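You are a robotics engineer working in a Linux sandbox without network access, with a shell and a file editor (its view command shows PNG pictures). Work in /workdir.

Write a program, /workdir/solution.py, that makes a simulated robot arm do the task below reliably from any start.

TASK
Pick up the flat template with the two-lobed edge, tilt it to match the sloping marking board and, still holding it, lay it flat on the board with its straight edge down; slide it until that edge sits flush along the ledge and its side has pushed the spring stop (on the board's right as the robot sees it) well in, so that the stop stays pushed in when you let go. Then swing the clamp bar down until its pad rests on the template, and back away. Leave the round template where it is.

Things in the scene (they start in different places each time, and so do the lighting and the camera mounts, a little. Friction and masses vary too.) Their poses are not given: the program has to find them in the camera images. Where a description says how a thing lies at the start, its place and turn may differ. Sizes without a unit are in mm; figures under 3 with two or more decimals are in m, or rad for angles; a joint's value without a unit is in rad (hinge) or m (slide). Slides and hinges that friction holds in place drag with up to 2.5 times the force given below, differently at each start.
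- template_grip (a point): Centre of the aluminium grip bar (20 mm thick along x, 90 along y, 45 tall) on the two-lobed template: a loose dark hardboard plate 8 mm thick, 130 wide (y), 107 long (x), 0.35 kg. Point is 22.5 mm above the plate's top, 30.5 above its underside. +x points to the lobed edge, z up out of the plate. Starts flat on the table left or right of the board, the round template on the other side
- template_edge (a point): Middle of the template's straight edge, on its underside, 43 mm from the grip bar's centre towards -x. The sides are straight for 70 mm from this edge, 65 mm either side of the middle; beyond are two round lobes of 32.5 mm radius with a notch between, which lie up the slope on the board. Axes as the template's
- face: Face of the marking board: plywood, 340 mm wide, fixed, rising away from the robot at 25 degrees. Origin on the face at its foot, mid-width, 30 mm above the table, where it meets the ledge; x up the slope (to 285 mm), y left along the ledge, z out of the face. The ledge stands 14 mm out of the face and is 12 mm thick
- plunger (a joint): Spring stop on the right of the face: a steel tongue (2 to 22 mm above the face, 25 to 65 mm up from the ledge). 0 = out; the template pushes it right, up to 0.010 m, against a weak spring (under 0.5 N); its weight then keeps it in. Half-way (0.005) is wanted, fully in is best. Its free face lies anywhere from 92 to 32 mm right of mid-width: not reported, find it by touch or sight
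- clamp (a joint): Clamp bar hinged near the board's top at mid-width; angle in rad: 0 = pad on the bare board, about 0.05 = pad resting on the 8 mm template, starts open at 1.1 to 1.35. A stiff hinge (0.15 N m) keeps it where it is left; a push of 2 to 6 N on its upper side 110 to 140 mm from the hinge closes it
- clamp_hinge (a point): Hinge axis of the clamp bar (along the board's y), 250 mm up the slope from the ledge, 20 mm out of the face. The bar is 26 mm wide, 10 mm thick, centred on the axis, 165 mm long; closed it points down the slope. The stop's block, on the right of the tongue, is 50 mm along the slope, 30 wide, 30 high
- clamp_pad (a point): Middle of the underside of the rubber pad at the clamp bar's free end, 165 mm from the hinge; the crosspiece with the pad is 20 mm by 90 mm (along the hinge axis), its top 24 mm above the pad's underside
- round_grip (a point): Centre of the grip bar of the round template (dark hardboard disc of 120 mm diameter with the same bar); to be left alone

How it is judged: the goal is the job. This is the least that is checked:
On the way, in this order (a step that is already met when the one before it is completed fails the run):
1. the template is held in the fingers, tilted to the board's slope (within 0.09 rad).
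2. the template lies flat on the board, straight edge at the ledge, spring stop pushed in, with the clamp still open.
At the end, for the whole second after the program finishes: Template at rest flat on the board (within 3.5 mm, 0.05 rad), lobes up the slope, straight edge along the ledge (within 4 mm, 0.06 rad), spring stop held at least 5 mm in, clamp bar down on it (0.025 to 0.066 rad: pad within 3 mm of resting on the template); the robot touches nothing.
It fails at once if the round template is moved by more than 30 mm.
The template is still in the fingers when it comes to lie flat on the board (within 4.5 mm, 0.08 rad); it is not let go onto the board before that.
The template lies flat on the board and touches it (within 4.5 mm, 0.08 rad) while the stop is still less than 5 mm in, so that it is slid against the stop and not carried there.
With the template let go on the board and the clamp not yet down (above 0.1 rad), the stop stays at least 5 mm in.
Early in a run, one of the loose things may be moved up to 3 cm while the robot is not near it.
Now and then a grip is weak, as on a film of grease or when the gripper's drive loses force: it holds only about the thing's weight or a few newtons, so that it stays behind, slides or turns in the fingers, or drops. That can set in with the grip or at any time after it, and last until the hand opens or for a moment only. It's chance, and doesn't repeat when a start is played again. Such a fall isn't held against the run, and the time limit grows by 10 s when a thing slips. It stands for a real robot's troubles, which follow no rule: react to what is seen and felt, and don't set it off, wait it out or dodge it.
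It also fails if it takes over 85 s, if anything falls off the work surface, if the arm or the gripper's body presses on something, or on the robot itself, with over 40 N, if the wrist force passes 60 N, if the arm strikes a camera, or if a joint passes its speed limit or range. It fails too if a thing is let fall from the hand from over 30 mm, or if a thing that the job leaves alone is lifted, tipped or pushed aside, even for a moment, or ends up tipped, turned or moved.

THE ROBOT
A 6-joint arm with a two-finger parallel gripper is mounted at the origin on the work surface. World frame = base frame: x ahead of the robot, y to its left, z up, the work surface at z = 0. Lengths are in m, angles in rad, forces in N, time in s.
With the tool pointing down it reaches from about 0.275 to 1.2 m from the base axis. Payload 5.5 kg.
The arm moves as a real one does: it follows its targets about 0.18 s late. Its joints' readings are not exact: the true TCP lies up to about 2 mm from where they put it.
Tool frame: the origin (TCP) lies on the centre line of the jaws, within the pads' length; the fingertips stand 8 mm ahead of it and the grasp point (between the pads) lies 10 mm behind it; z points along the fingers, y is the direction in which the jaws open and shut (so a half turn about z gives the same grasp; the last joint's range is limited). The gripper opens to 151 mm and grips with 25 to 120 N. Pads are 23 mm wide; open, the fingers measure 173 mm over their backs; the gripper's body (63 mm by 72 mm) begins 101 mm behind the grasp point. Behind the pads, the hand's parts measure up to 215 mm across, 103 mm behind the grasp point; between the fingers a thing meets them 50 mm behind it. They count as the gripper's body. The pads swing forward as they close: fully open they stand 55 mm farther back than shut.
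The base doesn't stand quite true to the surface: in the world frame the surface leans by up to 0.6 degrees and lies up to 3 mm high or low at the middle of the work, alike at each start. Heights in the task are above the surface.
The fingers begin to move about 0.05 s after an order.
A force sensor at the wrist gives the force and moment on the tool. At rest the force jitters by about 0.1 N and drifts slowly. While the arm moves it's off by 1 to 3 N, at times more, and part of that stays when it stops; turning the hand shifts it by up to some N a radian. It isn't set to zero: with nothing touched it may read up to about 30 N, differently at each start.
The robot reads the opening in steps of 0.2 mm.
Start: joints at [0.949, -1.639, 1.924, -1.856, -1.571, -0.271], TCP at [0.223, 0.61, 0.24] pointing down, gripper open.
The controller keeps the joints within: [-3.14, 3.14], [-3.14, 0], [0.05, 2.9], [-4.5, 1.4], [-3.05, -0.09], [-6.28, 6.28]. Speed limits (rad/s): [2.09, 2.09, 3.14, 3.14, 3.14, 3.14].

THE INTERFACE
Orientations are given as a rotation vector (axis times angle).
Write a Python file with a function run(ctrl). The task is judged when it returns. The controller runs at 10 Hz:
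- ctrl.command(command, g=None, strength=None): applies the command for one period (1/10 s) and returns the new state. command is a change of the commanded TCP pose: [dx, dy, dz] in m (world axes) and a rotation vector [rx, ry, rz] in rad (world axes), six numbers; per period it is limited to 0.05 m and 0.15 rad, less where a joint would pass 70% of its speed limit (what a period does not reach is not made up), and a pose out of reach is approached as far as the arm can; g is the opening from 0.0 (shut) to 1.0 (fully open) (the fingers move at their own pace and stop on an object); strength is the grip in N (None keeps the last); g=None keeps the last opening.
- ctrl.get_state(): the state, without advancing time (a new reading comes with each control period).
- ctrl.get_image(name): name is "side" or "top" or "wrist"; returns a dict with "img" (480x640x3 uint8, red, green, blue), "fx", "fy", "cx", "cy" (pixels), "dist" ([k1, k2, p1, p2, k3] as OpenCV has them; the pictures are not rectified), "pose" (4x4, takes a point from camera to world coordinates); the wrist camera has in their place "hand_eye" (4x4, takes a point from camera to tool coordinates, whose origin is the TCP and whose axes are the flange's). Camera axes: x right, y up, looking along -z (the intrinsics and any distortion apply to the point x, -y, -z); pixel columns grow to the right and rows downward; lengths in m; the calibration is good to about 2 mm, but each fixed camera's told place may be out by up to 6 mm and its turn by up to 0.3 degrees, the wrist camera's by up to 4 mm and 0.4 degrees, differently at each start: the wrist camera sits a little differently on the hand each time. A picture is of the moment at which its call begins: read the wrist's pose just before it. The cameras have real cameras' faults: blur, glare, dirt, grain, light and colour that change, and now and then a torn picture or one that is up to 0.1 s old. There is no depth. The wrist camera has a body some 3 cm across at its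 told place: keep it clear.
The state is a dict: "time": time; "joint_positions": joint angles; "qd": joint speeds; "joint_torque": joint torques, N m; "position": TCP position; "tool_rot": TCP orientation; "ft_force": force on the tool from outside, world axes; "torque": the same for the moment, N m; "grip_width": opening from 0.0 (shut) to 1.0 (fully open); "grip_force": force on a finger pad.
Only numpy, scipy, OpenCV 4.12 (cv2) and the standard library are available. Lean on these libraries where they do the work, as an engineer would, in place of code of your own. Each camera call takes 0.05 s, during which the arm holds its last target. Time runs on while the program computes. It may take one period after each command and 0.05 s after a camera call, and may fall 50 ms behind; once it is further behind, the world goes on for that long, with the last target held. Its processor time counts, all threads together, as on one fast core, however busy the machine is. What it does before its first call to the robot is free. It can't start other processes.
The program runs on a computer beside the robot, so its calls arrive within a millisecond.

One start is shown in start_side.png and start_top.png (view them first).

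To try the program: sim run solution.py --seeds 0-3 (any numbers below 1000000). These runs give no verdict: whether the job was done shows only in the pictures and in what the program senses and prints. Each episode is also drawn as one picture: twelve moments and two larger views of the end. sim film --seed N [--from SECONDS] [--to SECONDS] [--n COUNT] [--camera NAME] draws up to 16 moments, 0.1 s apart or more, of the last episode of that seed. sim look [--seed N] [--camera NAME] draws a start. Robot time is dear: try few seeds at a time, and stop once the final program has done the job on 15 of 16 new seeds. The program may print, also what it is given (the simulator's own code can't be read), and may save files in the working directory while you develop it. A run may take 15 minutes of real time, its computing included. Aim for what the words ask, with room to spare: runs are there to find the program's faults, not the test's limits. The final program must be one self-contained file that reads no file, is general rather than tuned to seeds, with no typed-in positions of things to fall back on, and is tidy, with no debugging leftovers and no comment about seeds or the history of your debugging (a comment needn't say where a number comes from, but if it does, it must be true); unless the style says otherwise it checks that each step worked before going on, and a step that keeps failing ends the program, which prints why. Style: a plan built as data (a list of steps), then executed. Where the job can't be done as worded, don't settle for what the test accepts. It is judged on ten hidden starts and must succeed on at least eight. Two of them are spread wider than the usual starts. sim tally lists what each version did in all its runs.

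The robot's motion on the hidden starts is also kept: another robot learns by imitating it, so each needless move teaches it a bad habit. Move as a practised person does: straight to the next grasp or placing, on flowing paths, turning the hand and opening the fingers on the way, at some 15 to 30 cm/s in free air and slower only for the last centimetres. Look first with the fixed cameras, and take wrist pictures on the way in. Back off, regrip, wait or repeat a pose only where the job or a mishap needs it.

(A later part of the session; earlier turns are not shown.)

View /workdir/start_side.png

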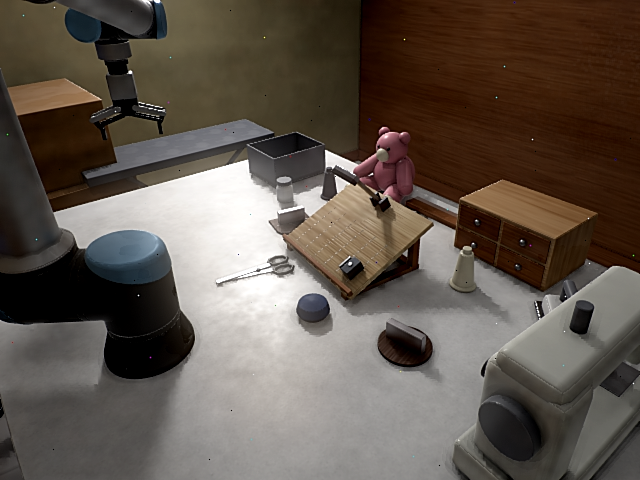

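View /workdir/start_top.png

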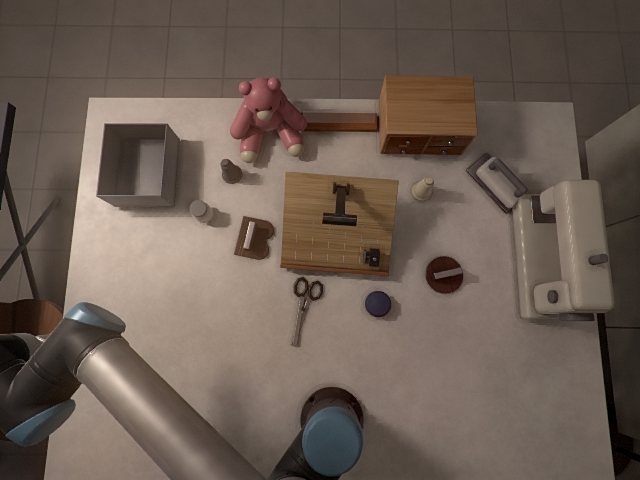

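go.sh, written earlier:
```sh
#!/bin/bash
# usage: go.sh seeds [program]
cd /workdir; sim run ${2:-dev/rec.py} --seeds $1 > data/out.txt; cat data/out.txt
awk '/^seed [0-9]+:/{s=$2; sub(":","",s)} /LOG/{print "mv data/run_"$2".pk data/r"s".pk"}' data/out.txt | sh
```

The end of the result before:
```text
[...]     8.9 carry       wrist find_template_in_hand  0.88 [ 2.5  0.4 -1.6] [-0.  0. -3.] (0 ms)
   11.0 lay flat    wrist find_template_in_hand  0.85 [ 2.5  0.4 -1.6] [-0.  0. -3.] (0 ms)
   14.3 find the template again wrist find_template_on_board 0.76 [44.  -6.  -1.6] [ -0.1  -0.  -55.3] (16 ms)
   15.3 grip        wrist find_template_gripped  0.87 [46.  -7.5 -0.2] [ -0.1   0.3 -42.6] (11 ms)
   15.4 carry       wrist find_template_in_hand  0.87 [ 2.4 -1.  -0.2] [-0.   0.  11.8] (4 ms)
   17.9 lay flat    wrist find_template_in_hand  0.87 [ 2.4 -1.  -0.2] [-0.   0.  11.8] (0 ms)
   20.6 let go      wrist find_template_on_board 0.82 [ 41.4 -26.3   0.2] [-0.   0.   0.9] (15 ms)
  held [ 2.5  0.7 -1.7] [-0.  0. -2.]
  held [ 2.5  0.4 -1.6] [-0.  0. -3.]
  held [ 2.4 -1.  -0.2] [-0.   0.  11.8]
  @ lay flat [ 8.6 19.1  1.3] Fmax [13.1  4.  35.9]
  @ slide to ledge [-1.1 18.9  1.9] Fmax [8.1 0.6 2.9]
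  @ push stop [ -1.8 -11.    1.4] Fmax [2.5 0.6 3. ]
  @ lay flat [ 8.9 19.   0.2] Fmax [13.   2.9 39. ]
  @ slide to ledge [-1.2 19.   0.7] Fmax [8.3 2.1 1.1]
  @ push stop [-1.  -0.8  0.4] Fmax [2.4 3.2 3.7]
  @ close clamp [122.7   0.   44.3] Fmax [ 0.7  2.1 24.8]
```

```bash
cd /workdir; python3 dev/an.py 8 -v -a | grep " cmd " | grep -A16 -m1 " grip "; echo; python3 dev/an.py 10 -v -a | grep " cmd " | grep -A10 -m1 " grip "; echo;python3 dev/an.py 7 -v -a | grep " cmd " | grep -A32 -m1 " grip "|tail -16; echo; python3 dev/an.py 10 -v | grep " cmd " | grep -B5 -A1 "lay flat.*cmd \[[ 0.-]* [ 0.-]* *0\.[1-9]"; echo;  python3 dev/an.py 9 -v -a | awk '$1>7.5 && $1<9.3' | grep cmd; python3 dev/show.py 9 6 7 8 9 10 11
```

View /workdir/pics/m0.png

```text
  5.4 grip           cmd [0. 0. 0.] pos [ -42.  -376.8   19.6] F [-0.7 -1.3  4.4] w 49.7 gf 0
  5.5 grip           cmd [0. 0. 0.] pos [ -43.1 -376.8   17.2] F [ 0.2 -1.1  5.3] w 33.8 gf 0
  5.6 grip           cmd [0. 0. 0.] pos [ -43.4 -377.1   16.4] F [ 6.3  7.4 34.3] w 18.4 gf 48
  5.7 carry          cmd [1.3 0.  2.7] pos [ -42.9 -377.6   16.6] F [ 1.7 -2.   6.4] w 17.9 gf 61
  5.8 carry          cmd [3.8 0.  8.1] pos [ -42.9 -376.7   17.8] F [-0.9 -0.7  2.3] w 19.1 gf 30
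  5.9 carry          cmd [ 6.3  0.  13.6] pos [ -40.5 -376.6   23. ] F [-0.4 -1.3  3.6] w 19.4 gf 13
  6.0 carry          cmd [ 8.9  0.  19. ] pos [ -35.9 -376.7   32.8] F [-0.3 -1.1  3.2] w 19.4 gf 9
  6.2 put down       cmd [0. 0. 0.] pos [ -26.8 -377.4   51.4] F [ 1.  -0.6  6.5] w 6.7 gf 0
  6.3 put down       cmd [0. 0. 0.] pos [ -24.4 -377.3   56.6] F [ 0.2 -0.8  5.7] w 0.0 gf 0
  6.4 put down       cmd [0. 0. 0.] pos [ -23.7 -377.2   58.4] F [ 0.5 -0.5  5.5] w 6.5 gf 0
  6.5 put down       cmd [0. 0. 0.] pos [ -23.5 -377.    59. ] F [ 0.5 -1.   5.3] w 22.3 gf 0
  6.6 put down       cmd [0. 0. 0.] pos [ -23.4 -377.    59.2] F [ 0.4 -0.8  5. ] w 38.2 gf 0
  6.7 put down       cmd [0. 0. 0.] pos [ -23.4 -376.9   59.2] F [ 0.4 -0.9  5.1] w 54.4 gf 0
  6.8 reach          cmd [-1.1  0.  -2.3] pos [ -23.5 -377.    59.1] F [ 0.5 -0.9  5.3] w 55.9 gf 0
  6.9 reach          cmd [-3.2  0.  -6.8] pos [ -24.1 -377.    57.7] F [ 1.  -0.7  5.6] w 55.9 gf 0
  7.0 reach          cmd [-3.9  0.  -8.4] pos [ -26.  -377.1   53.5] F [ 0.8 -0.2  5.7] w 55.9 gf 0
  7.1 reach          cmd [-3.9  0.  -8.4] pos [ -29.1 -377.1   46.9] F [ 0.7 -0.6  5.8] w 55.9 gf 0

  3.8 grip           cmd [0. 0. 0.] pos [-69.1 331.   32.1] F [1.7 0.2 2.9] w 49.7 gf 0
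  3.9 grip           cmd [0. 0. 0.] pos [-70.1 331.   29.8] F [0.9 0.2 2.8] w 33.8 gf 0
  4.0 grip           cmd [0. 0. 0.] pos [-70.3 331.1  29.1] F [ 1.4 -6.6 34.8] w 18.6 gf 51
  4.1 carry          cmd [1.2 0.  2.6] pos [-69.7 331.3  29.1] F [3.  1.7 3.3] w 18.1 gf 60
  4.2 carry          cmd [3.6 0.  7.8] pos [-70.1 330.9  30.4] F [-1.4  0.4 -0.1] w 19.1 gf 33
  4.3 carry          cmd [ 6.  0. 13.] pos [-67.9 330.8  35.3] F [-0.9  0.6  1. ] w 19.4 gf 21
  4.4 carry          cmd [ 8.5 -0.2 18.1] pos [-63.4 330.9  44.8] F [-0.7 -0.   1.3] w 19.1 gf 15
  4.6 put down       cmd [0. 0. 0.] pos [-54.4 331.   62.3] F [ 1.1 -0.2  4.3] w 16.4 gf 0
  4.7 put down       cmd [0. 0. 0.] pos [-52.  331.   67.3] F [0.8 0.2 3.5] w 0.0 gf 0
  4.8 put down       cmd [0. 0. 0.] pos [-51.4 330.9  69.1] F [0.6 0.5 3. ] w 6.5 gf 0
  4.9 put down       cmd [0. 0. 0.] pos [-51.2 330.8  69.7] F [0.8 0.4 2.9] w 22.3 gf 0

  5.2 reach          cmd [-3.1  0.  -6.5] pos [ 42.  356.2  -6.3] F [3.  1.4 2.9] w 55.9 gf 0
  5.3 reach          cmd [-1.   0.  -2.2] pos [ 38.6 356.2 -13.2] F [3.6 1.9 3.5] w 55.9 gf 0
  5.4 grip           cmd [0. 0. 0.] pos [ 36.4 356.1 -17.7] F [3.  1.7 2.9] w 49.7 gf 0
  5.5 grip           cmd [0. 0. 0.] pos [ 35.5 356.1 -19.7] F [3.4 2.2 3.1] w 33.8 gf 0
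  5.6 grip           cmd [0. 0. 0.] pos [ 35.4 356.2 -20.4] F [ 7.5 -1.  26.5] w 18.6 gf 51
  5.7 carry          cmd [1.3 0.  2.7] pos [ 35.9 356.4 -20.2] F [4.8 2.7 3.9] w 18.1 gf 61
  5.8 carry          cmd [3.6 0.  7.8] pos [ 35.5 356.  -19. ] F [ 0.5  1.6 -0.9] w 18.1 gf 60
  5.9 carry          cmd [ 6.1  0.  13.1] pos [ 37.8 356.  -14. ] F [1.5 1.7 2.1] w 19.6 gf 10
  6.0 carry          cmd [ 8.5  0.  18.3] pos [ 42.3 356.   -4.4] F [2.1 1.4 2.5] w 19.6 gf 7
  6.2 put down       cmd [0. 0. 0.] pos [ 51.4 356.4  13.3] F [9.7 4.9 3.8] w 17.1 gf 0
  6.3 put down       cmd [0. 0. 0.] pos [ 53.8 356.4  18.4] F [3.6 2.  4.6] w 0.0 gf 0
  6.4 put down       cmd [0. 0. 0.] pos [ 54.4 356.3  20.1] F [3.4 2.2 3.9] w 6.5 gf 0
  6.5 put down       cmd [0. 0. 0.] pos [ 54.6 356.2  20.7] F [3.4 1.8 4. ] w 22.3 gf 0
  6.6 put down       cmd [0. 0. 0.] pos [ 54.6 356.2  21. ] F [3.2 1.9 3.8] w 38.2 gf 0
  6.7 put down       cmd [0. 0. 0.] pos [ 54.6 356.2  21. ] F [3.4 2.  3.9] w 54.4 gf 0
  6.8 reach          cmd [-1.1 -0.  -2.2] pos [ 54.5 356.2  20.9] F [3.7 2.  4.1] w 55.9 gf 0

  9.3 lay flat       cmd [-0.  -0.  -0.3] pos [49.1 -7.4 34.2] F [-0.2 -0.3 -0. ] w 18.1 gf 60
  9.4 lay flat       cmd [-0.  -0.  -0.3] pos [48.9 -7.4 32.5] F [-0.2 -0.1 -0.2] w 18.1 gf 60
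  9.5 lay flat       cmd [-0.  -0.  -0.3] pos [49.  -7.3 31.7] F [-0.2  0.  -0.1] w 18.1 gf 60
  9.6 lay flat       cmd [-0.  -0.  -0.3] pos [49.  -7.4 31.3] F [-0.3  0.2 -0.2] w 18.1 gf 60
  9.7 lay flat       cmd [-0.  -0.  -0.3] pos [49.  -7.4 30.9] F [-0.2  0.2 -0.1] w 18.1 gf 60
  9.8 lay flat       cmd [-0.  -0.  -0.3] pos [49.1 -7.4 30.6] F [-0.4 -0.   0.1] w 18.1 gf 60
  9.9 lay flat       cmd [-0.  -0.  -0.3] pos [49.1 -7.4 30.3] F [-0.3  0.2  0.2] w 18.1 gf 60
 10.0 lay flat       cmd [-0.  -0.  -0.3] pos [49.  -7.4 30. ] F [-0.3  0.2  0.5] w 18.1 gf 60
 10.1 lay flat       cmd [-0.  -0.  -0.3] pos [49.  -7.4 29.7] F [-0.2 -0.   0.5] w 18.1 gf 60
 10.2 lay flat       cmd [-0.  -0.  -0.3] pos [49.  -7.4 29.4] F [-0.3  0.2  0.4] w 18.1 gf 60
 10.3 lay flat       cmd [-0.  -0.  -0.3] pos [49.  -7.4 29.1] F [-0.2  0.   0.3] w 18.1 gf 60
 10.4 lay flat       cmd [-0.  -0.  -0.3] pos [49.1 -7.4 28.8] F [-0.4  0.3  0. ] w 18.1 gf 60
 10.5 lay flat       cmd [-0.  -0.  -0.3] pos [49.  -7.4 28.5] F [-0.1  0.1 -0.1] w 18.1 gf 60
 10.6 lay flat       cmd [-0.  -0.  -0.3] pos [49.  -7.4 28.2] F [-0.2  0.   0.2] w 18.1 gf 60
 10.7 lay flat       cmd [-0.  -0.  -0.3] pos [49.  -7.4 27.9] F [-0.1  0.2  0.4] w 18.1 gf 60
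 10.8 lay flat       cmd [-0.  -0.  -0.3] pos [49.1 -7.4 27.6] F [-0.4  0.6  2.3] w 18.1 gf 60
 10.9 lay flat       cmd [-0.  -0.  -0.3] pos [49.2 -7.4 27.4] F [-3.8  1.9 12.4] w 18.1 gf 62
 11.0 lay flat       cmd [0.  0.  0.3] pos [49.2 -7.4 27.3] F [-13.    4.1  36.3] w 18.1 gf 65
 11.1 slide to ledge cmd [-3.   0.   0.2] pos [49.1 -7.5 27.4] F [-0.9  1.7  9.7] w 18.1 gf 61
--
 13.4 push stop      cmd [-0.1 -1.2 -0. ] pos [ 38.8 -32.7  27.4] F [1.6 0.1 3.3] w 21.6 gf 0
 13.5 push stop      cmd [-0.1 -1.2 -0. ] pos [ 38.8 -33.9  27.4] F [1.4 0.3 3.4] w 21.6 gf 0
 13.6 push stop      cmd [-0.1 -1.2 -0. ] pos [ 38.8 -35.1  27.4] F [1.6 0.3 3.3] w 21.6 gf 0
 13.7 push stop      cmd [-0.1 -1.2 -0. ] pos [ 38.7 -36.3  27.4] F [1.8 0.4 3.3] w 21.6 gf 0
 13.8 push stop      cmd [-0.  -1.2 -0. ] pos [ 38.7 -37.5  27.4] F [1.8 0.5 3.2] w 21.6 gf 0
 15.8 lay flat       cmd [ 0.   0.  -0.3] pos [47.9 -5.9 30.4] F [ 0.3 -0.1  0.6] w 18.1 gf 60
 15.9 lay flat       cmd [ 0.   0.  -0.3] pos [48.7 -5.9 31.2] F [-0.  -0.1 -0.1] w 18.1 gf 60
 16.0 lay flat       cmd [ 0.   0.  -0.3] pos [48.9 -5.9 31.3] F [-0.1 -0.2  0.1] w 18.1 gf 60
 16.1 lay flat       cmd [ 0.   0.  -0.3] pos [49.1 -5.9 31.1] F [-0.1 -0.2  0.3] w 18.1 gf 60
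 16.2 lay flat       cmd [ 0.   0.  -0.3] pos [49.1 -5.9 30.9] F [-0.3 -0.2 -0. ] w 18.1 gf 60
 16.3 lay flat       cmd [ 0.   0.  -0.3] pos [49.1 -5.9 30.6] F [-0.  -0.3 -0.1] w 18.1 gf 60
 16.4 lay flat       cmd [ 0.   0.  -0.3] pos [49.1 -5.9 30.3] F [-0.3 -0.2 -0. ] w 18.1 gf 60
 16.5 lay flat       cmd [ 0.   0.  -0.3] pos [49.1 -5.9 30. ] F [-0.3  0.  -0. ] w 18.1 gf 60
 16.6 lay flat       cmd [ 0.   0.  -0.3] pos [49.1 -5.8 29.7] F [-0.1  0.1  0.2] w 18.1 gf 60
 16.7 lay flat       cmd [ 0.   0.  -0.3] pos [49.1 -5.9 29.4] F [-0.  -0.2  0.1] w 18.1 gf 60
 16.8 lay flat       cmd [ 0.   0.  -0.3] pos [49.1 -5.9 29.1] F [0.2 0.1 0.2] w 18.1 gf 60
 16.9 lay flat       cmd [ 0.   0.  -0.3] pos [49.2 -5.9 28.8] F [-0.1 -0.   0.3] w 18.1 gf 60
 17.0 lay flat       cmd [ 0.   0.  -0.3] pos [49.1 -5.9 28.5] F [ 0.  -0.4  0.2] w 18.1 gf 60
 17.1 lay flat       cmd [ 0.   0.  -0.3] pos [49.1 -5.9 28.2] F [-0.1  0.   0.5] w 18.1 gf 60
 17.2 lay flat       cmd [ 0.   0.  -0.3] pos [49.1 -5.9 27.9] F [-0.1  0.   0.5] w 18.1 gf 60
 17.3 lay flat       cmd [ 0.   0.  -0.3] pos [49.1 -5.9 27.6] F [-0.3 -0.1  0.4] w 18.1 gf 60
 17.4 lay flat       cmd [ 0.   0.  -0.3] pos [49.1 -5.9 27.3] F [-0.2 -0.1  0.3] w 18.1 gf 60
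 17.5 lay flat       cmd [ 0.   0.  -0.3] pos [49.1 -5.9 27. ] F [-0.2 -0.2  0.1] w 18.1 gf 60
 17.6 lay flat       cmd [ 0.   0.  -0.3] pos [49.1 -5.9 26.7] F [-0.2  0.1 -0.1] w 18.1 gf 60
 17.7 lay flat       cmd [ 0.   0.  -0.3] pos [49.1 -5.9 26.4] F [-0.8 -0.1  1.8] w 18.1 gf 60
 17.8 lay flat       cmd [ 0.   0.  -0.3] pos [49.3 -5.9 26.3] F [-9.6  2.  27.9] w 18.1 gf 63
 17.9 lay flat       cmd [-0.  -0.   0.5] pos [49.5 -6.  26.2] F [-13.    2.9  39. ] w 18.1 gf 65
 18.0 slide to ledge cmd [-3.   0.   0.2] pos [49.4 -6.  26.3] F [1.  0.3 6.1] w 18.1 gf 60

  7.6 carry          cmd [ -2.3   9.4 -13.6] pos [ 77.2  24.  107.4] F [-1.1  1.6  1.7] w 18.1 gf 60
  7.7 carry          cmd [-10.3  -4.4 -18.3] pos [71.8 41.  95.8] F [1.  2.  1.8] w 18.1 gf 60
  7.8 carry          cmd [-3.9 -2.9 -0.1] pos [66.1 42.9 84.9] F [-1.8  1.3 -1.4] w 21.4 gf 1
  7.9 carry          cmd [ -1.6  -1.2 -14.9] pos [60.3 41.8 76.9] F [-2.   0.7  1.5] w 21.6 gf 4
  8.1 carry          cmd [-0.3 -0.6 -9.7] pos [56.3 39.7 64. ] F [ 0.4  0.5 -0.1] w 21.6 gf 2
  8.2 carry          cmd [-0.1 -0.3 -4.8] pos [55.3 38.9 56. ] F [ 0.1  0.1 -0.4] w 21.6 gf 2
  8.3 carry          cmd [-0.1 -0.2 -3.6] pos [54.7 38.5 49.4] F [ 1.  -0.5 -1.8] w 16.9 gf 64
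  8.4 carry          cmd [-0.1  0.2 -3.9] pos [54.3 38.2 43. ] F [-0.2  0.2 -0.1] w 16.9 gf 64
  8.5 carry          cmd [-0.  -0.  -2.8] pos [54.4 38.1 39.8] F [-5.5  0.5 17. ] w 16.9 gf 67
  8.6 carry          cmd [-0.3  0.1  8.2] pos [55.1 37.8 38. ] F [-8.5  2.1 28.9] w 16.9 gf 69
  8.7 carry          cmd [0. 0. 0.] pos [54.9 38.  39.8] F [0.3 0.7 0.9] w 16.9 gf 65
  8.8 carry          cmd [0. 0. 0.] pos [54.1 38.3 41.4] F [-0.   0.3  0.1] w 16.9 gf 65
  8.9 carry          cmd [0. 0. 0.] pos [54.  38.3 42.1] F [0.3 0.4 0. ] w 16.9 gf 65
  9.0 carry          cmd [1.1 0.  2.4] pos [54.  38.3 42.6] F [-0.1  0.5 -0.6] w 16.9 gf 65
  9.1 carry          cmd [3.4 0.  7.2] pos [54.6 38.4 44.2] F [-0.6  0.  -0.6] w 16.9 gf 65
  9.2 carry          cmd [ 5.6  0.  12.1] pos [56.7 38.4 48.8] F [-0.1  0.3 -1. ] w 16.9 gf 65
Exception ignored on flushing sys.stdout:
BrokenPipeError: [Errno 32] Broken pipe
Traceback (most recent call last):
  File "/workdir/dev/an.py", line 24, in <module>
    print('%5.1f %-14s'%(st['time'],name),'cmd',c[:3]@B[:3,:3]*1e3,'pos',apply(Bi,st['position'])*1e3,'F',(st['ft_force']-(z if z is not None else 0))@B[:3,:3],'w %.1f gf %.0f'%(st['grip_width']*151,st['grip_force']))
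    ~~~~~^^^^^^^^^^^^^^^^^^^^^^^^^^^^^^^^^^^^^^^^^^^^^^^^^^^^^^^^^^^^^^^^^^^^^^^^^^^^^^^^^^^^^^^^^^^^^^^^^^^^^^^^^^^^^^^^^^^^^^^^^^^^^^^^^^^^^^^^^^^^^^^^^^^^^^^^^^^^^^^^^^^^^^^^^^^^^^^^^^^^^^^^^^^^^^^^^^^^^^^^^^^^^^^^
BrokenPipeError: [Errno 32] Broken pipe
```

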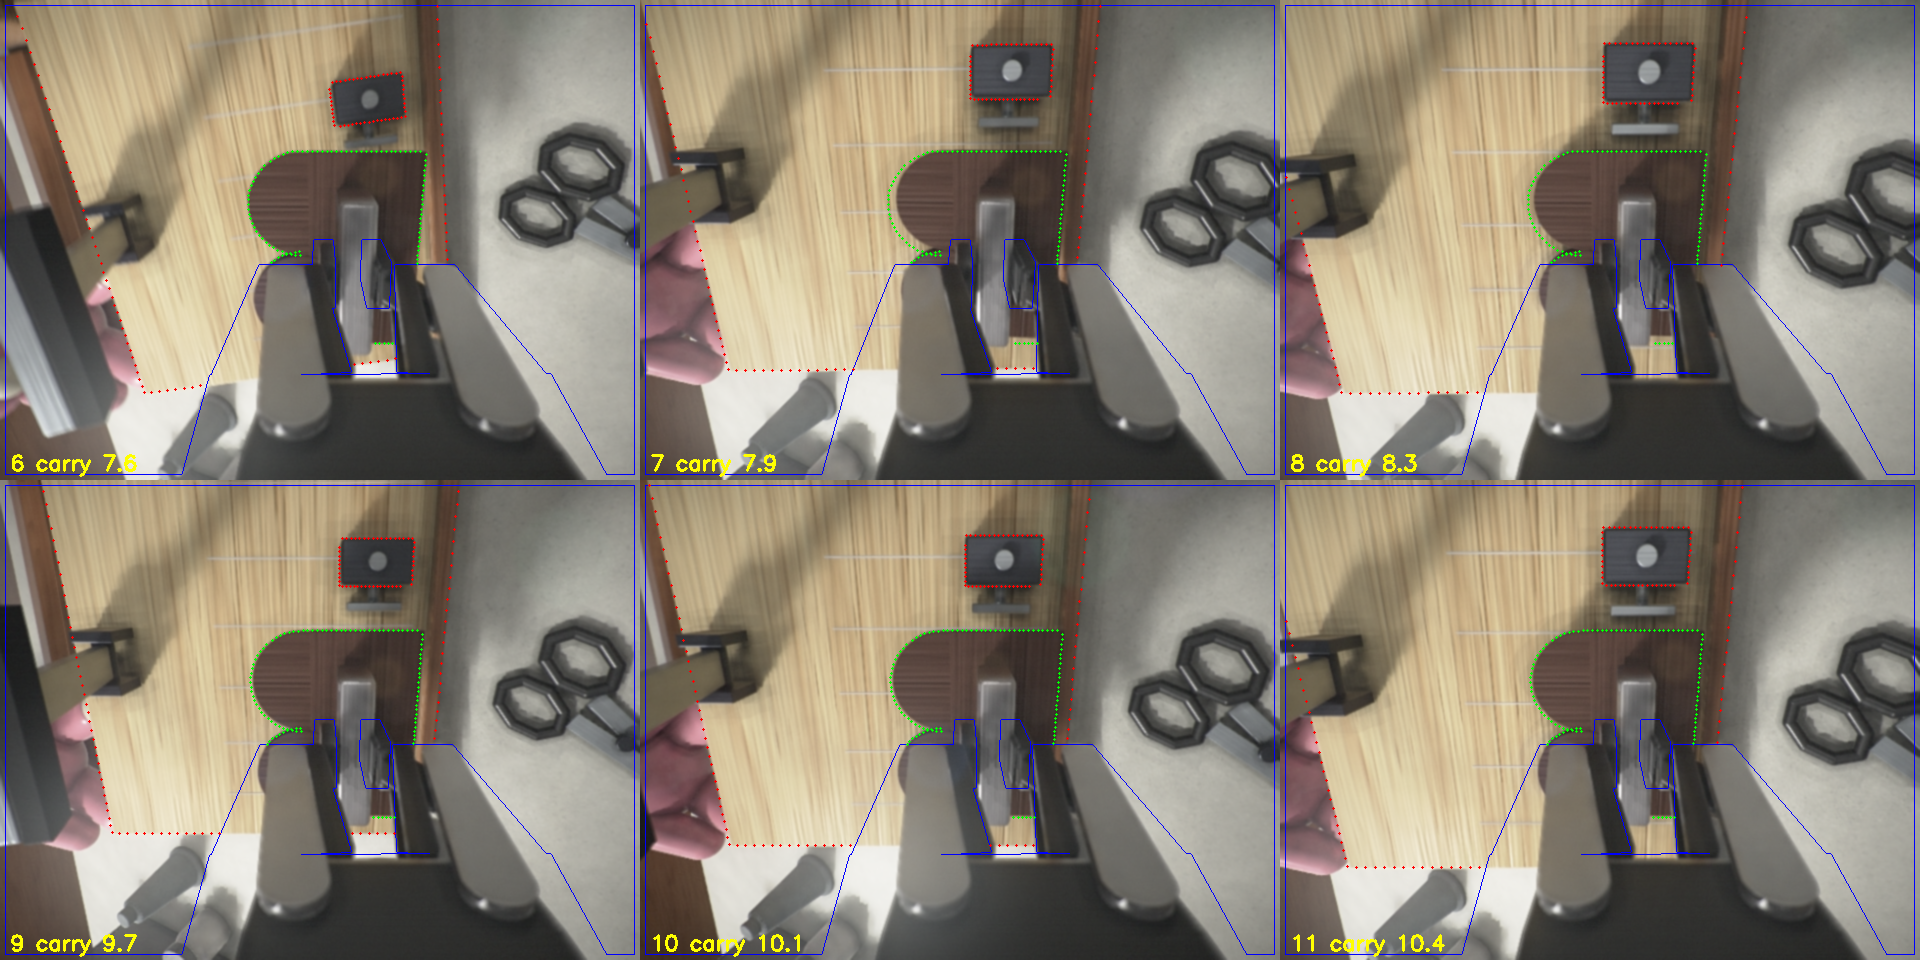

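```bash
cd /workdir; PYTHONPATH=dev python3 - <<'E'
from ed import *
rep("PRESS_FLAT = Touch(2, 0.003, 13)","PRESS_FLAT = Touch(2, 0.002, 11)")
between("        while path:\n","            heading = coords","""        while path:
            coords, left = path[0]
            lacking = self.goal - corners[-1] - shift
            size = norm(lacking * PATH_METRIC) + 1e-9
            shift = shift + lacking * min(max(0.3, 2 / len(path)), 1, 10 * MM / size)
            if size < 3 * MM + 0.4 * left:      # a large correction is made before going further
                path.pop(0)
""")
between("    def feel","            felt = (self.force",'''    def feel(self, board, touch, expected, margin, tare=False):
        """Make the contact `touch`; say whether it came about.

        It is expected within `margin` of the distance `expected`, and the hand creeps there.
        With `tare`, forces count from what the wrist reads once the hand has slowed down.
        """
        R, axis, keep = board[:3, :3], touch.axis, np.array(touch.keep)
        gone = 0
        if tare:
            self.zero = self.force
        while gone < expected + 2 * margin + 2 * touch.creep * PERIOD:
            if tare and gone < 3.5 * touch.creep * PERIOD and norm(self.force - self.zero) < 5:
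                self.zero = self.force
''')
rep("felt = (self.force - zero) @ R","felt = (self.force - self.zero) @ R")
rep("        self.free_force = self.force        # what the wrist reads when nothing is touched\n","        self.free_force = self.force        # what the wrist reads when nothing is touched\n        self.zero = self.force              # what it read just before a contact\n")
rep("        self.zero = None            # wrist force just before it touched the board\n","")
rep("        self.zero = arm.force\n\n    def lay_flat","\n    def lay_flat")
between("        if self.slipped:        # it may hang","        self.require_grip()\n        self.watch_grip","""        if self.slipped:        # it may hang askew, and will right itself on the face if held lightly
            arm.strength = LIGHT_GRIP
        touched = arm.feel(self.board, TOUCH_FACE, gap, max(gap, 5 * MM), tare=True)
        if touched and self.slipped:
            arm.wait(1)
            touched = arm.feel(self.board, PRESS_FLAT, 0, 4 * MM)
        arm.strength = FIRM_GRIP
""")
rep("TOUCH_LEDGE, self.zero, ","TOUCH_LEDGE, ")
rep("TOUCH_STOP, self.zero, ","TOUCH_STOP, ")
rep("(arm.force - self.zero) @ left","(arm.force - arm.zero) @ left")
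rep("""        require(arm.feel(self.board, TOUCH_PAD, arm.force, PAD_GAP, PAD_GAP), "the clamp did not come to rest")""","""        require(arm.feel(self.board, TOUCH_PAD, PAD_GAP, PAD_GAP, tare=True), "the clamp did not come to rest")""")
rep("def find_template_in_hand(view, held):","def find_template_in_hand(view, held, suspect):")
rep('''That it has slid or turned between the pads needs clear evidence."""''','''Unless a slip is suspected, it takes clear evidence to believe in one."""''')
rep("if slid.score > max(match.score + 0.1, 0.6) and not risen:","if slid.score > (max(match.score, 0.45) if suspect else max(match.score + 0.1, 0.6)) and not risen:")
rep("find_template_in_hand(view, self.held)","find_template_in_hand(view, self.held, self.slipped)")
rep("+ 2.5 * MM * self.slipped","+ 4 * MM * self.slipped")
rep("""            self.slipped |= arm.state["grip_force"] < 0.7 * FIRM_GRIP
""","""            if arm.state["grip_force"] < 0.7 * FIRM_GRIP:
                self.slipped = True
                require(lift_checked, "the grip gives way as the template is lifted", Lost)
                arm.retarget(self.landing())
""")
rep("looks = [0.075, 0.035, 0.01]","looks = [0.065, 0.03, 0.008]")
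rep("""                rest = self.template @ pose(8 * MM * Z) @ inv(self.in_hand())
                for _ in arm.follow([Waypoint(rest, NEAR)]):""","""                arm.strength = LIGHT_GRIP
                for _ in arm.follow([Waypoint(self.template @ pose(6 * MM * Z) @ inv(self.in_hand()), 0.05)]):""")
rep("        self.aloft = False\n        require(arm.move_fingers(OPEN","        self.aloft, arm.strength = False, FIRM_GRIP\n        require(arm.move_fingers(OPEN")
save()
E
sed -i "s/{k:v for k,v in vars(job).items() if k!='arm'}/dict({k:v for k,v in vars(job).items() if k!='arm'},zero=job.arm.zero)/" dev/rec.py
cat > dev/geo.py <<'E'
"""offline clearance check of the planned paths (no simulator)"""
import sys; sys.path.insert(0,'/workdir')
from solution import *
rng=np.random.default_rng(0)
class C:
    def get_state(s): return dict(position=np.array([.2234,.6104,.24]),tool_rot=np.array([-2.575,-1.7997,0]),ft_force=np.zeros(3),joint_positions=np.array([0,0,0,0,0,-.271]))
def box(p,lo,hi): return norm(np.maximum(np.maximum(np.array(lo)*MM-p,p-np.array(hi)*MM),0),axis=1).min()
def grid(xs,ys,zs): return np.array(list(product(xs,ys,zs)))*MM
def hand(w,tips=True):
    h=w/MM/2
    P=[grid((-12,12),(-h-11,0,h+11),(8,-5,-20))] if tips else []
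    return np.vstack(P+[grid((-20,20),(-h-30,0,h+30),(-35,-55,-75)),grid((-22,22),(-h-35,0,h+35),(-95,-115)),grid((-36,36),(-45,0,45),(-130,-160,-200,-240)),grid((70,100),(-30,0),(-200,-230))])
TP=np.vstack([np.c_[PLATE.xy[::3],np.zeros(len(PLATE.xy[::3]))],grid((-10,10),(-45,0,45),(53,))])
def clear(P,j,ang):
    b=apply(inv(j.board),P); c=apply(inv(clamp_at(j.board,ang)),P)
    return np.array([min(box(b,(-12,-170,-150),(285,170,0)),box(b,(-12,-170,0),(0,170,14))),box(b,(20,j.block/MM-30,0),(70,j.block/MM+18,34)),min(box(c,(-175,-45,-20),(-155,45,4)),box(c,(-165,-13,-5),(0,13,5)))])
res={}
def note(k,v,info):
    if k not in res or v<res[k][0]: res[k]=(v,info)
for n in range(400):
    j=Job(C()); a=j.arm; bx,by,yaw=rng.uniform(.39,.56),rng.uniform(-.17,.17),rng.uniform(-.25,.25)
    j.board=board_at(bx,by,yaw); j.block=rng.uniform(-.11,-.05); j.clamp=rng.uniform(1.1,1.35)
    tx,ty=rng.uniform(-.13,.14),rng.choice([-1,1])*rng.uniform(.25,.44)
    j.template=level(bx,by,yaw)@level(tx,ty,rng.uniform(-np.pi,np.pi)); j.held=inv(GRASP)
    if np.hypot(*j.template[:2,3])<.36: continue
    info=np.round([bx,by,yaw,tx,ty,yaw_of(j.template),j.clamp],2)
    for name,way in (('reach',j.way_to_grasp),('carry',j.way_to_board),('clamp',j.way_over_clamp)):
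        if name=='clamp':
            c=to_coords(j.board@pose(j.seat())@GRASP,a.coords[5]); a.coords=c
        w=way(); cs=a.corners(w); path=timed_path(cs,w,0); c0=a.coords; q0=a.state['joint_positions'][5]
        note(name+' -time',-len(path)*.1,info)
        for c,left in path:
            T=from_coords(c); q6=q0+base_angle(c)-base_angle(c0)-(c[5]-c0[5])
            note(name+' -|q6|',-abs(q6),info); note(name+' wrist r',np.hypot(*(T[:3,3]-.39*T[:3,2])[:2]),info)
            ang=j.clamp
            if name=='clamp':
                p=apply(inv(clamp_at(j.board,0)),apply(T,(0,0,.008))); r=np.hypot(p[0],p[2]); th=np.arctan2(p[2],-p[0])
                push=r<.15 and th<j.clamp+.2 and left<.25
                if push: ang=min(j.clamp,th-.085)
                note('clamp hand-clamp '+('pushing' if push else 'free'),clear(apply(T,hand(0 if j.on_board(T)[2,3]>.2 or push else .046,not push)),j,ang)[2],info); continue
            for k,v in zip(('board','block','clamp'),clear(apply(T,hand(OPEN if name=='reach' else .02)),j,ang)): note(name+' hand-'+k,v,info)
            if name=='carry' and left>.03 and c[2]>.045:
                for k,v in zip(('board','block','clamp'),clear(apply(T@j.held,TP),j,ang)): note('carry templ-'+k,v,info)
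        a.coords=c; a.state['joint_positions'][5]=q6
for k,(v,i) in sorted(res.items()): print('%-28s %.3f'%(k,v),i)
E
python3 dev/geo.py
```

```text
carry -time                  -4.300 [ 0.41 -0.15  0.17  0.05 -0.4  -2.5   1.13]
carry -|q6|                  -5.917 [ 0.43 -0.12  0.15 -0.13  0.43 -0.98  1.18]
carry hand-block             0.064 [ 0.5  -0.02 -0.2   0.   -0.3   1.85  1.23]
carry hand-board             0.028 [ 0.5  -0.08 -0.23  0.12  0.39  0.04  1.3 ]
carry hand-clamp             0.015 [0.46 0.07 0.21 0.13 0.26 1.21 1.11]
carry templ-block            0.023 [ 0.43 -0.14 -0.22 -0.09 -0.27 -1.02  1.12]
carry templ-board            0.005 [ 0.5  -0.05 -0.15  0.08  0.25  0.58  1.1 ]
carry templ-clamp            0.029 [0.46 0.07 0.21 0.13 0.26 1.21 1.11]
carry wrist r                0.239 [ 0.39  0.06  0.13 -0.13 -0.31  0.94  1.31]
clamp -time                  -3.700 [ 0.4  -0.06  0.24 -0.05 -0.26  1.02  1.33]
clamp -|q6|                  -5.930 [ 0.43 -0.12  0.15 -0.13  0.43 -0.98  1.18]
clamp hand-clamp free        0.004 [ 0.45  0.02 -0.01 -0.07  0.26  1.94  1.35]
clamp hand-clamp pushing     0.028 [ 0.54 -0.16  0.16 -0.13  0.32 -2.49  1.31]
clamp wrist r                0.233 [ 0.39  0.06  0.13 -0.13 -0.31  0.94  1.31]
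reach -time                  -5.600 [ 0.53 -0.14  0.21 -0.05 -0.43 -1.69  1.22]
reach -|q6|                  -5.270 [ 0.45 -0.01 -0.14 -0.05 -0.43 -0.66  1.16]
reach hand-block             0.066 [ 0.53 -0.11 -0.02  0.05 -0.26 -2.03  1.29]
reach hand-board             0.019 [ 0.42 -0.12 -0.01  0.11 -0.25 -1.17  1.14]
reach hand-clamp             0.037 [ 0.54 -0.12 -0.1   0.1  -0.28  0.02  1.11]
reach wrist r                0.229 [ 0.43 -0.17 -0.23 -0.12 -0.35 -0.93  1.16]
```

```bash
cd /workdir; PYTHONPATH=dev python3 - <<'E'
from ed import *
between("        return [Waypoint(pose(lift * Z) @ here","    def fingertips_on_clamp",'''        path = [Waypoint(pose(lift * Z) @ here, FAST, lift - max(board_beside + 0.005 - z, 0.03)),
                Waypoint(self.landing(0.08), FAST, 0.04),
                Waypoint(self.landing(0.012), 0.15), Waypoint(self.landing(), 0.04)]
        if x > 0.05:            # from beside the clamp, curve round in front of it
            via = self.arm.corners(path)[1:3].mean(axis=0)
            via[:3] -= 0.5 * (x - 0.05) * flattened(self.board)[:3, 0]
            path.insert(1, Waypoint(from_coords(via), FAST, 0.1))
        return path

''')
save()
E
sed -i "s/j,ang)\[2\],info); continue/j,ang)[2],(info,round(left,3),round(r,3),round(th,2))); continue/; s/range(400)/range(250)/" dev/geo.py; python3 dev/geo.py | grep -E "carry|clamp "
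```

```text
carry -time                  -4.300 [ 0.41 -0.15  0.17  0.05 -0.4  -2.5   1.13]
carry -|q6|                  -5.917 [ 0.43 -0.12  0.15 -0.13  0.43 -0.98  1.18]
carry hand-block             0.064 [ 0.5  -0.02 -0.2   0.   -0.3   1.85  1.23]
carry hand-board             0.028 [ 0.55  0.11 -0.25  0.07  0.28  2.03  1.11]
carry hand-clamp             0.029 [ 0.54 -0.12 -0.1   0.1  -0.28  0.02  1.11]
carry templ-block            0.023 [ 0.43 -0.14 -0.22 -0.09 -0.27 -1.02  1.12]
carry templ-board            0.005 [ 0.5  -0.05 -0.15  0.08  0.25  0.58  1.1 ]
carry templ-clamp            0.053 [ 0.44  0.02  0.07  0.14 -0.41 -2.29  1.11]
carry wrist r                0.239 [ 0.39  0.06  0.13 -0.13 -0.31  0.94  1.31]
clamp -time                  -3.700 [ 0.4  -0.06  0.24 -0.05 -0.26  1.02  1.33]
clamp -|q6|                  -5.930 [ 0.43 -0.12  0.15 -0.13  0.43 -0.98  1.18]
clamp hand-clamp free        0.005 (array([ 0.49,  0.05, -0.16, -0.13, -0.32, -1.2 ,  1.35]), np.float64(0.188), np.float64(0.134), np.float64(1.56))
clamp hand-clamp pushing     0.028 (array([ 0.54, -0.16,  0.16, -0.13,  0.32, -2.49,  1.31]), np.float64(0.16), np.float64(0.119), np.float64(1.37))
clamp wrist r                0.233 [ 0.39  0.06  0.13 -0.13 -0.31  0.94  1.31]
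reach hand-clamp             0.037 [ 0.54 -0.12 -0.1   0.1  -0.28  0.02  1.11]
```

```bash
cd /workdir; sed -i "s/else: g=21.5\/151/else: g=(29 if mode in('edge','board') else 21.5)\/151/" dev/fault.py; dev/go.sh 11 dev/f_board.py; dev/go.sh 12-13 dev/f_edge.py; dev/go.sh 14 dev/f_slide2.py; python3 dev/an.py 11 12 13 14 | grep -vE "refine|find_block|survey  "
```

```text
seed 11: ran (22.32 s, 0.97 s of it while the program computed)
  peaks (forces smoothed over 0.04 s; joint_speed as a share of its limit): {'wrist_N': 47.62, 'joint_speed': 0.59}
  printed:
    FAULT board 6.7333
    'carry' failed: the template is not in the fingers.
    'carry' failed: the hand met something on its way.
    Done: the template is seated and clamped.
    LOG 227050_26471
seed 11 drawn, picture: /workdir/pics/film_28_11.png
1 run
seed 12: ran (22.45 s, 0.65 s of it while the program computed)
  peaks (forces smoothed over 0.04 s; joint_speed as a share of its limit): {'wrist_N': 20.01, 'joint_speed': 0.62}
  printed:
    FAULT edge 5.5167
    'carry' failed: the template is not in the fingers.
    Done: the template is seated and clamped.
    LOG 227075_28135
seed 13: ran (22.43 s, 0.63 s of it while the program computed)
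  peaks (forces smoothed over 0.04 s; joint_speed as a share of its limit): {'wrist_N': 40.25, 'joint_speed': 0.61}
  printed:
    FAULT edge 4.9
    'carry' failed: the template is not in the fingers.
    Done: the template is seated and clamped.
    LOG 227075_28136
seed 12 drawn, picture: /workdir/pics/film_30_12.png
seed 13 drawn, picture: /workdir/pics/film_30_13.png
2 run
seed 14: ran (20.21 s, 0.41 s of it while the program computed)
  peaks (forces smoothed over 0.04 s; joint_speed as a share of its limit): {'wrist_N': 22.53, 'joint_speed': 0.56}
  printed:
    FAULT slide2 10.7083
    Done: the template is seated and clamped.
    LOG 227100_31448
seed 14 drawn, picture: /workdir/pics/film_31_14.png
1 run
== seed 11 survey 0.0, reach 3.2, grip 3.5, carry 7.0, put down 7.5, find the template again 7.5, reach 9.6, grip 9.9, carry 10.5, carry 11.0, lay flat 12.7, slide to ledge 13.6, push stop 15.2, let go 15.4, close clamp 19.9, back away 21.0,
board [478.5  44.3  30. ] yaw -0.085 block -50.0 clamp 1.16
    2.0 reach       wrist find_template          0.85 [404.6 260.8   0.7] [   0.     0.  3138.8] (12 ms)
    2.3 reach       wrist find_template          0.90 [404.2 260.7   0. ] [   0.     0.  3135.2] (11 ms)
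    2.5 reach       wrist find_template          0.85 [403.8 260.8   1.1] [   0.     0.  3138.8] (15 ms)
    3.5 grip        wrist find_template_gripped  0.90 [-94.6 209.6  12.2] [ -662.3    27.5 -2987.3] (12 ms)
    3.9 carry       wrist find_template_in_hand  0.88 [-1.8 -0.1  0.5] [-0.   0.   1.7] (0 ms)
    6.5 carry       wrist find_template_in_hand  0.79 [-1.8 -0.1  0.5] [-0.  -0.   1.7] (11 ms)
    6.7 carry       wrist find_template_in_hand  0.70 [-1.8 -0.1  0.5] [ 0.  -0.   1.7] (12 ms)
    7.5 find the template again wrist find_template          0.09 [457.6 218.6   3.4] [    0.      0.  -2904.1] (8 ms)
    7.5 find the template again wrist find_template          0.46 [508.3  10.7 -22.9] [  0.    0.  -86.4] (124 ms)
    7.5 find the template again wrist find_template          0.61 [40.1 23.  -0.7] [  -1.     1.  1569.5] (75 ms)
    7.5 find the template again wrist find_fallen_template   0.58 [40.  23.7 -8.2] [-210.  -293.2 1537.8] (211 ms)
    7.5 find the template again top   find_template          0.37 [ 520.2 -403.5    0. ] [   0.     0.  2567.3] (239 ms)
    7.5 find the template again top   find_template          0.82 [35.6 43.8 -0. ] [ -1.3  -0.  -35.2] (67 ms)
    7.5 find the template again top   find_fallen_template   0.82 [35.6 43.8 -0. ] [ -1.3  -0.  -35.2] (311 ms)
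    8.3 reach       wrist find_template          0.79 [42.1 44.5  4.8] [-1.3  0.  -2.5] (11 ms)
    8.6 reach       wrist find_template          0.84 [41.5 48.3 -0.8] [-1.3  0.  -1.8] (15 ms)
    9.0 reach       wrist find_template          0.90 [41.4 48.2 -0.8] [-1.3 -0.  -5.2] (12 ms)
    9.9 grip        wrist find_template_gripped  0.83 [41.6 48.5  1.8] [ -1.2  -4.1 -14.9] (11 ms)
   10.6 carry       wrist find_template_in_hand  0.78 [-2.5  0.5  0.4] [ 0.   0.  -9.9] (11 ms)
   10.7 carry       wrist find_template_in_hand  0.72 [-2.5  0.5  0.4] [-0.   0.  -9.9] (15 ms)
   12.7 lay flat    wrist find_template_in_hand  0.80 [-2.5  0.8 -2.8] [-0.   0.  -9.9] (16 ms)
   15.4 let go      wrist find_template_on_board 0.85 [41.4 23.2 -1.1] [-0.  -0.  -3.7] (16 ms)
  held [-1.8 -0.1  0.5] [ 0.  -0.   1.7]
  held [-2.5  0.5  0.4] [ 0.   0.  -9.9]
  @ lay flat [ 8.9 19.3 -1.6] Fmax [ 9.4  0.1 31.1]
  @ slide to ledge [-1.2 19.1 -1.1] Fmax [7.4 1.7 2.4]
  @ push stop [-1.  -1.1 -1.5] Fmax [2.7 3.5 4.5]
  @ close clamp [122.6  -0.   43.1] Fmax [ 2.1  1.1 13.4]
== seed 12 survey 0.0, reach 3.7, grip 4.0, carry 5.7, put down 6.2, find the template again 6.2, reach 8.2, grip 8.6, carry 10.8, lay flat 12.8, slide to ledge 13.7, push stop 15.2, let go 15.3, close clamp 20.0, back away 21.1,
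board [428.9 133.8  30. ] yaw -0.054 block -98.5 clamp 1.35
    2.6 reach       wrist find_template          0.96 [518.2 405.3   3. ] [  0.    0.  317.2] (15 ms)
    2.8 reach       wrist find_template          0.96 [504.4 413.8   2.8] [  0.    0.  319.5] (19 ms)
    3.1 reach       wrist find_template          0.95 [504.  413.6   2.9] [  0.    0.  320.7] (15 ms)
    4.0 grip        wrist find_template_gripped  0.93 [ 43.1 283.5 -49.2] [ 81.2 431.3 366.4] (11 ms)
    4.5 carry       wrist find_template_in_hand  0.89 [-0.   0.1  3.1] [-0.  -0.  -2.4] (0 ms)
    6.2 find the template again wrist find_template          0.64 [544.2 376.    2.9] [  0.    0.  681.2] (11 ms)
    6.2 find the template again wrist find_template          0.94 [333.4 231.7   3.2] [ 0.   0.  -1.9] (127 ms)
    6.2 find the template again wrist find_template          0.44 [-25.8  70.8  24.7] [  -3.7    3.8 1601.4] (75 ms)
    6.2 find the template again wrist find_fallen_template   0.95 [-103.8   92.3   15.3] [ 12.4 436.2  56. ] (219 ms)
    7.1 reach       wrist find_template          0.94 [332.7 232.    2.7] [ 0.   0.  -8.2] (15 ms)
    7.3 reach       wrist find_template          0.96 [333.1 232.2   3.1] [ 0.   0.  -8.7] (15 ms)
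    7.6 reach       wrist find_template          0.95 [333.  232.4   3.1] [ 0.  0. -5.] (15 ms)
    8.6 grip        wrist find_template_gripped  0.92 [-102.6   93.5   18.7] [  9.4 436.2  42.4] (11 ms)
    9.0 carry       wrist find_template_in_hand  0.77 [0.2 0.3 3. ] [ 0.   0.  -5.9] (11 ms)
    9.8 carry       wrist find_template_in_hand  0.90 [0.2 0.3 3. ] [-0.   0.  -5.9] (4 ms)
   10.2 carry       wrist find_template_in_hand  0.90 [0.2 0.3 3. ] [-0.   0.  -5.9] (0 ms)
   10.6 carry       wrist find_template_in_hand  0.90 [0.2 0.3 3. ] [ 0.   0.  -5.9] (0 ms)
   12.8 lay flat    wrist find_template_in_hand  0.87 [0.2 0.3 3. ] [ 0.   0.  -5.9] (0 ms)
   15.3 let go      wrist find_template_on_board 0.83 [ 42.3 -24.3   3.7] [  0.   -0.  -12.4] (16 ms)
  held [-0.   0.1  3.1] [-0.   0.  -2.4]
  held [0.2 0.3 3. ] [ 0.   0.  -5.9]
  @ lay flat [ 8.7 19.   0.6] Fmax [ 9.4  1.  24.7]
  @ slide to ledge [ 0.2 18.8  1.2] Fmax [8.8 1.7 2.3]
  @ push stop [0.7 0.  0.8] Fmax [2.8 2.4 3.6]
  @ close clamp [122.5   0.   43.6] Fmax [ 2.7  0.4 17.7]
== seed 13 survey 0.0, reach 2.9, grip 3.2, carry 5.1, put down 5.6, find the template again 5.6, reach 7.6, grip 7.9, carry 10.3, lay flat 12.6, slide to ledge 13.5, push stop 15.1, let go 15.3, close clamp 20.0, back away 21.1,
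board [471.4  25.9  30. ] yaw -0.042 block -52.3 clamp 1.18
    1.8 reach       wrist find_template          0.96 [415.7 350.2   1.4] [   0.     0.  2005.3] (15 ms)
    2.0 reach       wrist find_template          0.97 [414.4 349.6   0.8] [   0.     0.  2004.2] (15 ms)
    2.2 reach       wrist find_template          0.95 [413.9 349.6   1.2] [   0.     0.  2004.9] (15 ms)
    3.2 grip        wrist find_template_gripped  0.96 [-74.9 318.6   4.9] [ 444.6  272.  2005.5] (15 ms)
    3.6 carry       wrist find_template_in_hand  0.94 [-2.7  0.3  2.2] [ 0.  -0.  -3.3] (0 ms)
    5.6 find the template again wrist find_template          0.35 [469.7 341.3   2.4] [   0.     0.  2632.5] (11 ms)
    5.6 find the template again wrist find_template          0.93 [370.9 142.2   2. ] [  0.    0.  705.8] (127 ms)
    5.6 find the template again wrist find_template          0.67 [ 26.3 -42.   -6.1] [-2.5  0.   6.3] (80 ms)
    5.6 find the template again wrist find_fallen_template   0.93 [-107.2  111.8   16.9] [164.2 415.4 740.5] (219 ms)
    6.4 reach       wrist find_template          0.90 [371.2 142.4   1.7] [  0.    0.  703.4] (15 ms)
    6.7 reach       wrist find_template          0.88 [372.  142.6   2.1] [  0.    0.  707.9] (15 ms)
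    7.0 reach       wrist find_template          0.88 [372.6 142.7   3.2] [  0.    0.  707.9] (15 ms)
    7.9 grip        wrist find_template_gripped  0.85 [-107.6  111.3   19.9] [164.9 414.7 744.7] (16 ms)
    8.4 carry       wrist find_template_in_hand  0.84 [-2.8  0.8  1.8] [-0.  -0.   7.5] (11 ms)
    9.3 carry       wrist find_template_in_hand  0.89 [-2.8  0.8  1.8] [-0.  -0.   7.5] (0 ms)
    9.7 carry       wrist find_template_in_hand  0.88 [-2.8  0.8  1.8] [ 0.  -0.   7.5] (4 ms)
   10.0 carry       wrist find_template_in_hand  0.74 [-2.8  0.8  1.8] [ 0.  -0.   7.5] (11 ms)
   12.6 lay flat    wrist find_template_in_hand  0.89 [-2.8  0.8  1.8] [ 0.  -0.   7.5] (0 ms)
   15.3 let go      wrist find_template_on_board 0.85 [41.3 21.5  1.8] [-0.   0.  -5.6] (11 ms)
  held [-2.7  0.3  2.2] [ 0.  -0.  -3.3]
  held [-2.8  0.8  1.8] [ 0.  -0.   7.5]
  @ lay flat [ 8.6 19.1 -0.2] Fmax [16.1  2.5 41.7]
  @ slide to ledge [-0.8 18.9  0.5] Fmax [9.5 2.2 1.3]
  @ push stop [-0.5 -0.9 -0. ] Fmax [1.9 3.1 3.3]
  @ close clamp [122.8  -0.   42.3] Fmax [ 3.   2.4 20.7]
== seed 14 survey 0.0, reach 5.4, grip 5.7, carry 8.5, lay flat 9.8, slide to ledge 10.7, push stop 12.9, let go 13.1, close clamp 17.8, back away 18.9,
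board [ 466.2 -134.9   30. ] yaw 0.073 block -91.7 clamp 1.25
    4.3 reach       wrist find_template          0.97 [ 459.6 -397.1   -4.4] [   0.     0.  1298.1] (20 ms)
    4.6 reach       wrist find_template          0.95 [ 458.6 -396.5   -2.9] [   0.     0.  1296.7] (19 ms)
    4.8 reach       wrist find_template          0.96 [ 458.4 -396.5   -2.1] [   0.     0.  1296.1] (16 ms)
    5.7 grip        wrist find_template_gripped  0.94 [ -37.9 -261.2  -16.5] [ 266.5  380.3 1201.9] (15 ms)
    6.2 carry       wrist find_template_in_hand  0.86 [-0.9  0.3 -1.5] [-0. -0. -1.] (0 ms)
    7.6 carry       wrist find_template_in_hand  0.83 [-0.9  0.3 -1.5] [-0. -0. -1.] (11 ms)
    7.9 carry       wrist find_template_in_hand  0.86 [-0.9  0.3 -1.5] [-0. -0. -1.] (4 ms)
    8.2 carry       wrist find_template_in_hand  0.77 [-0.9  0.3 -1.5] [ 0. -0. -1.] (12 ms)
    9.8 lay flat    wrist find_template_in_hand  0.67 [-0.9  0.3 -1.5] [-0. -0. -1.] (35 ms)
   13.1 let go      wrist find_template_on_board 0.60 [ 39.6 -21.    1.7] [-0.  -0.  52.9] (15 ms)
  held [-0.9  0.3 -1.5] [ 0. -0. -1.]
  @ lay flat [ 8.8 19.   2.7] Fmax [ 3.7  3.7 15.8]
  @ slide to ledge [-1.3 18.8  3.1] Fmax [8.8 1.7 4.7]
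  @ push stop [-1.2 -8.9  3.3] Fmax [4.5 0.6 2.8]
  @ close clamp [122.6  -0.1  42.6] Fmax [ 2.5  3.7 13.1]
```

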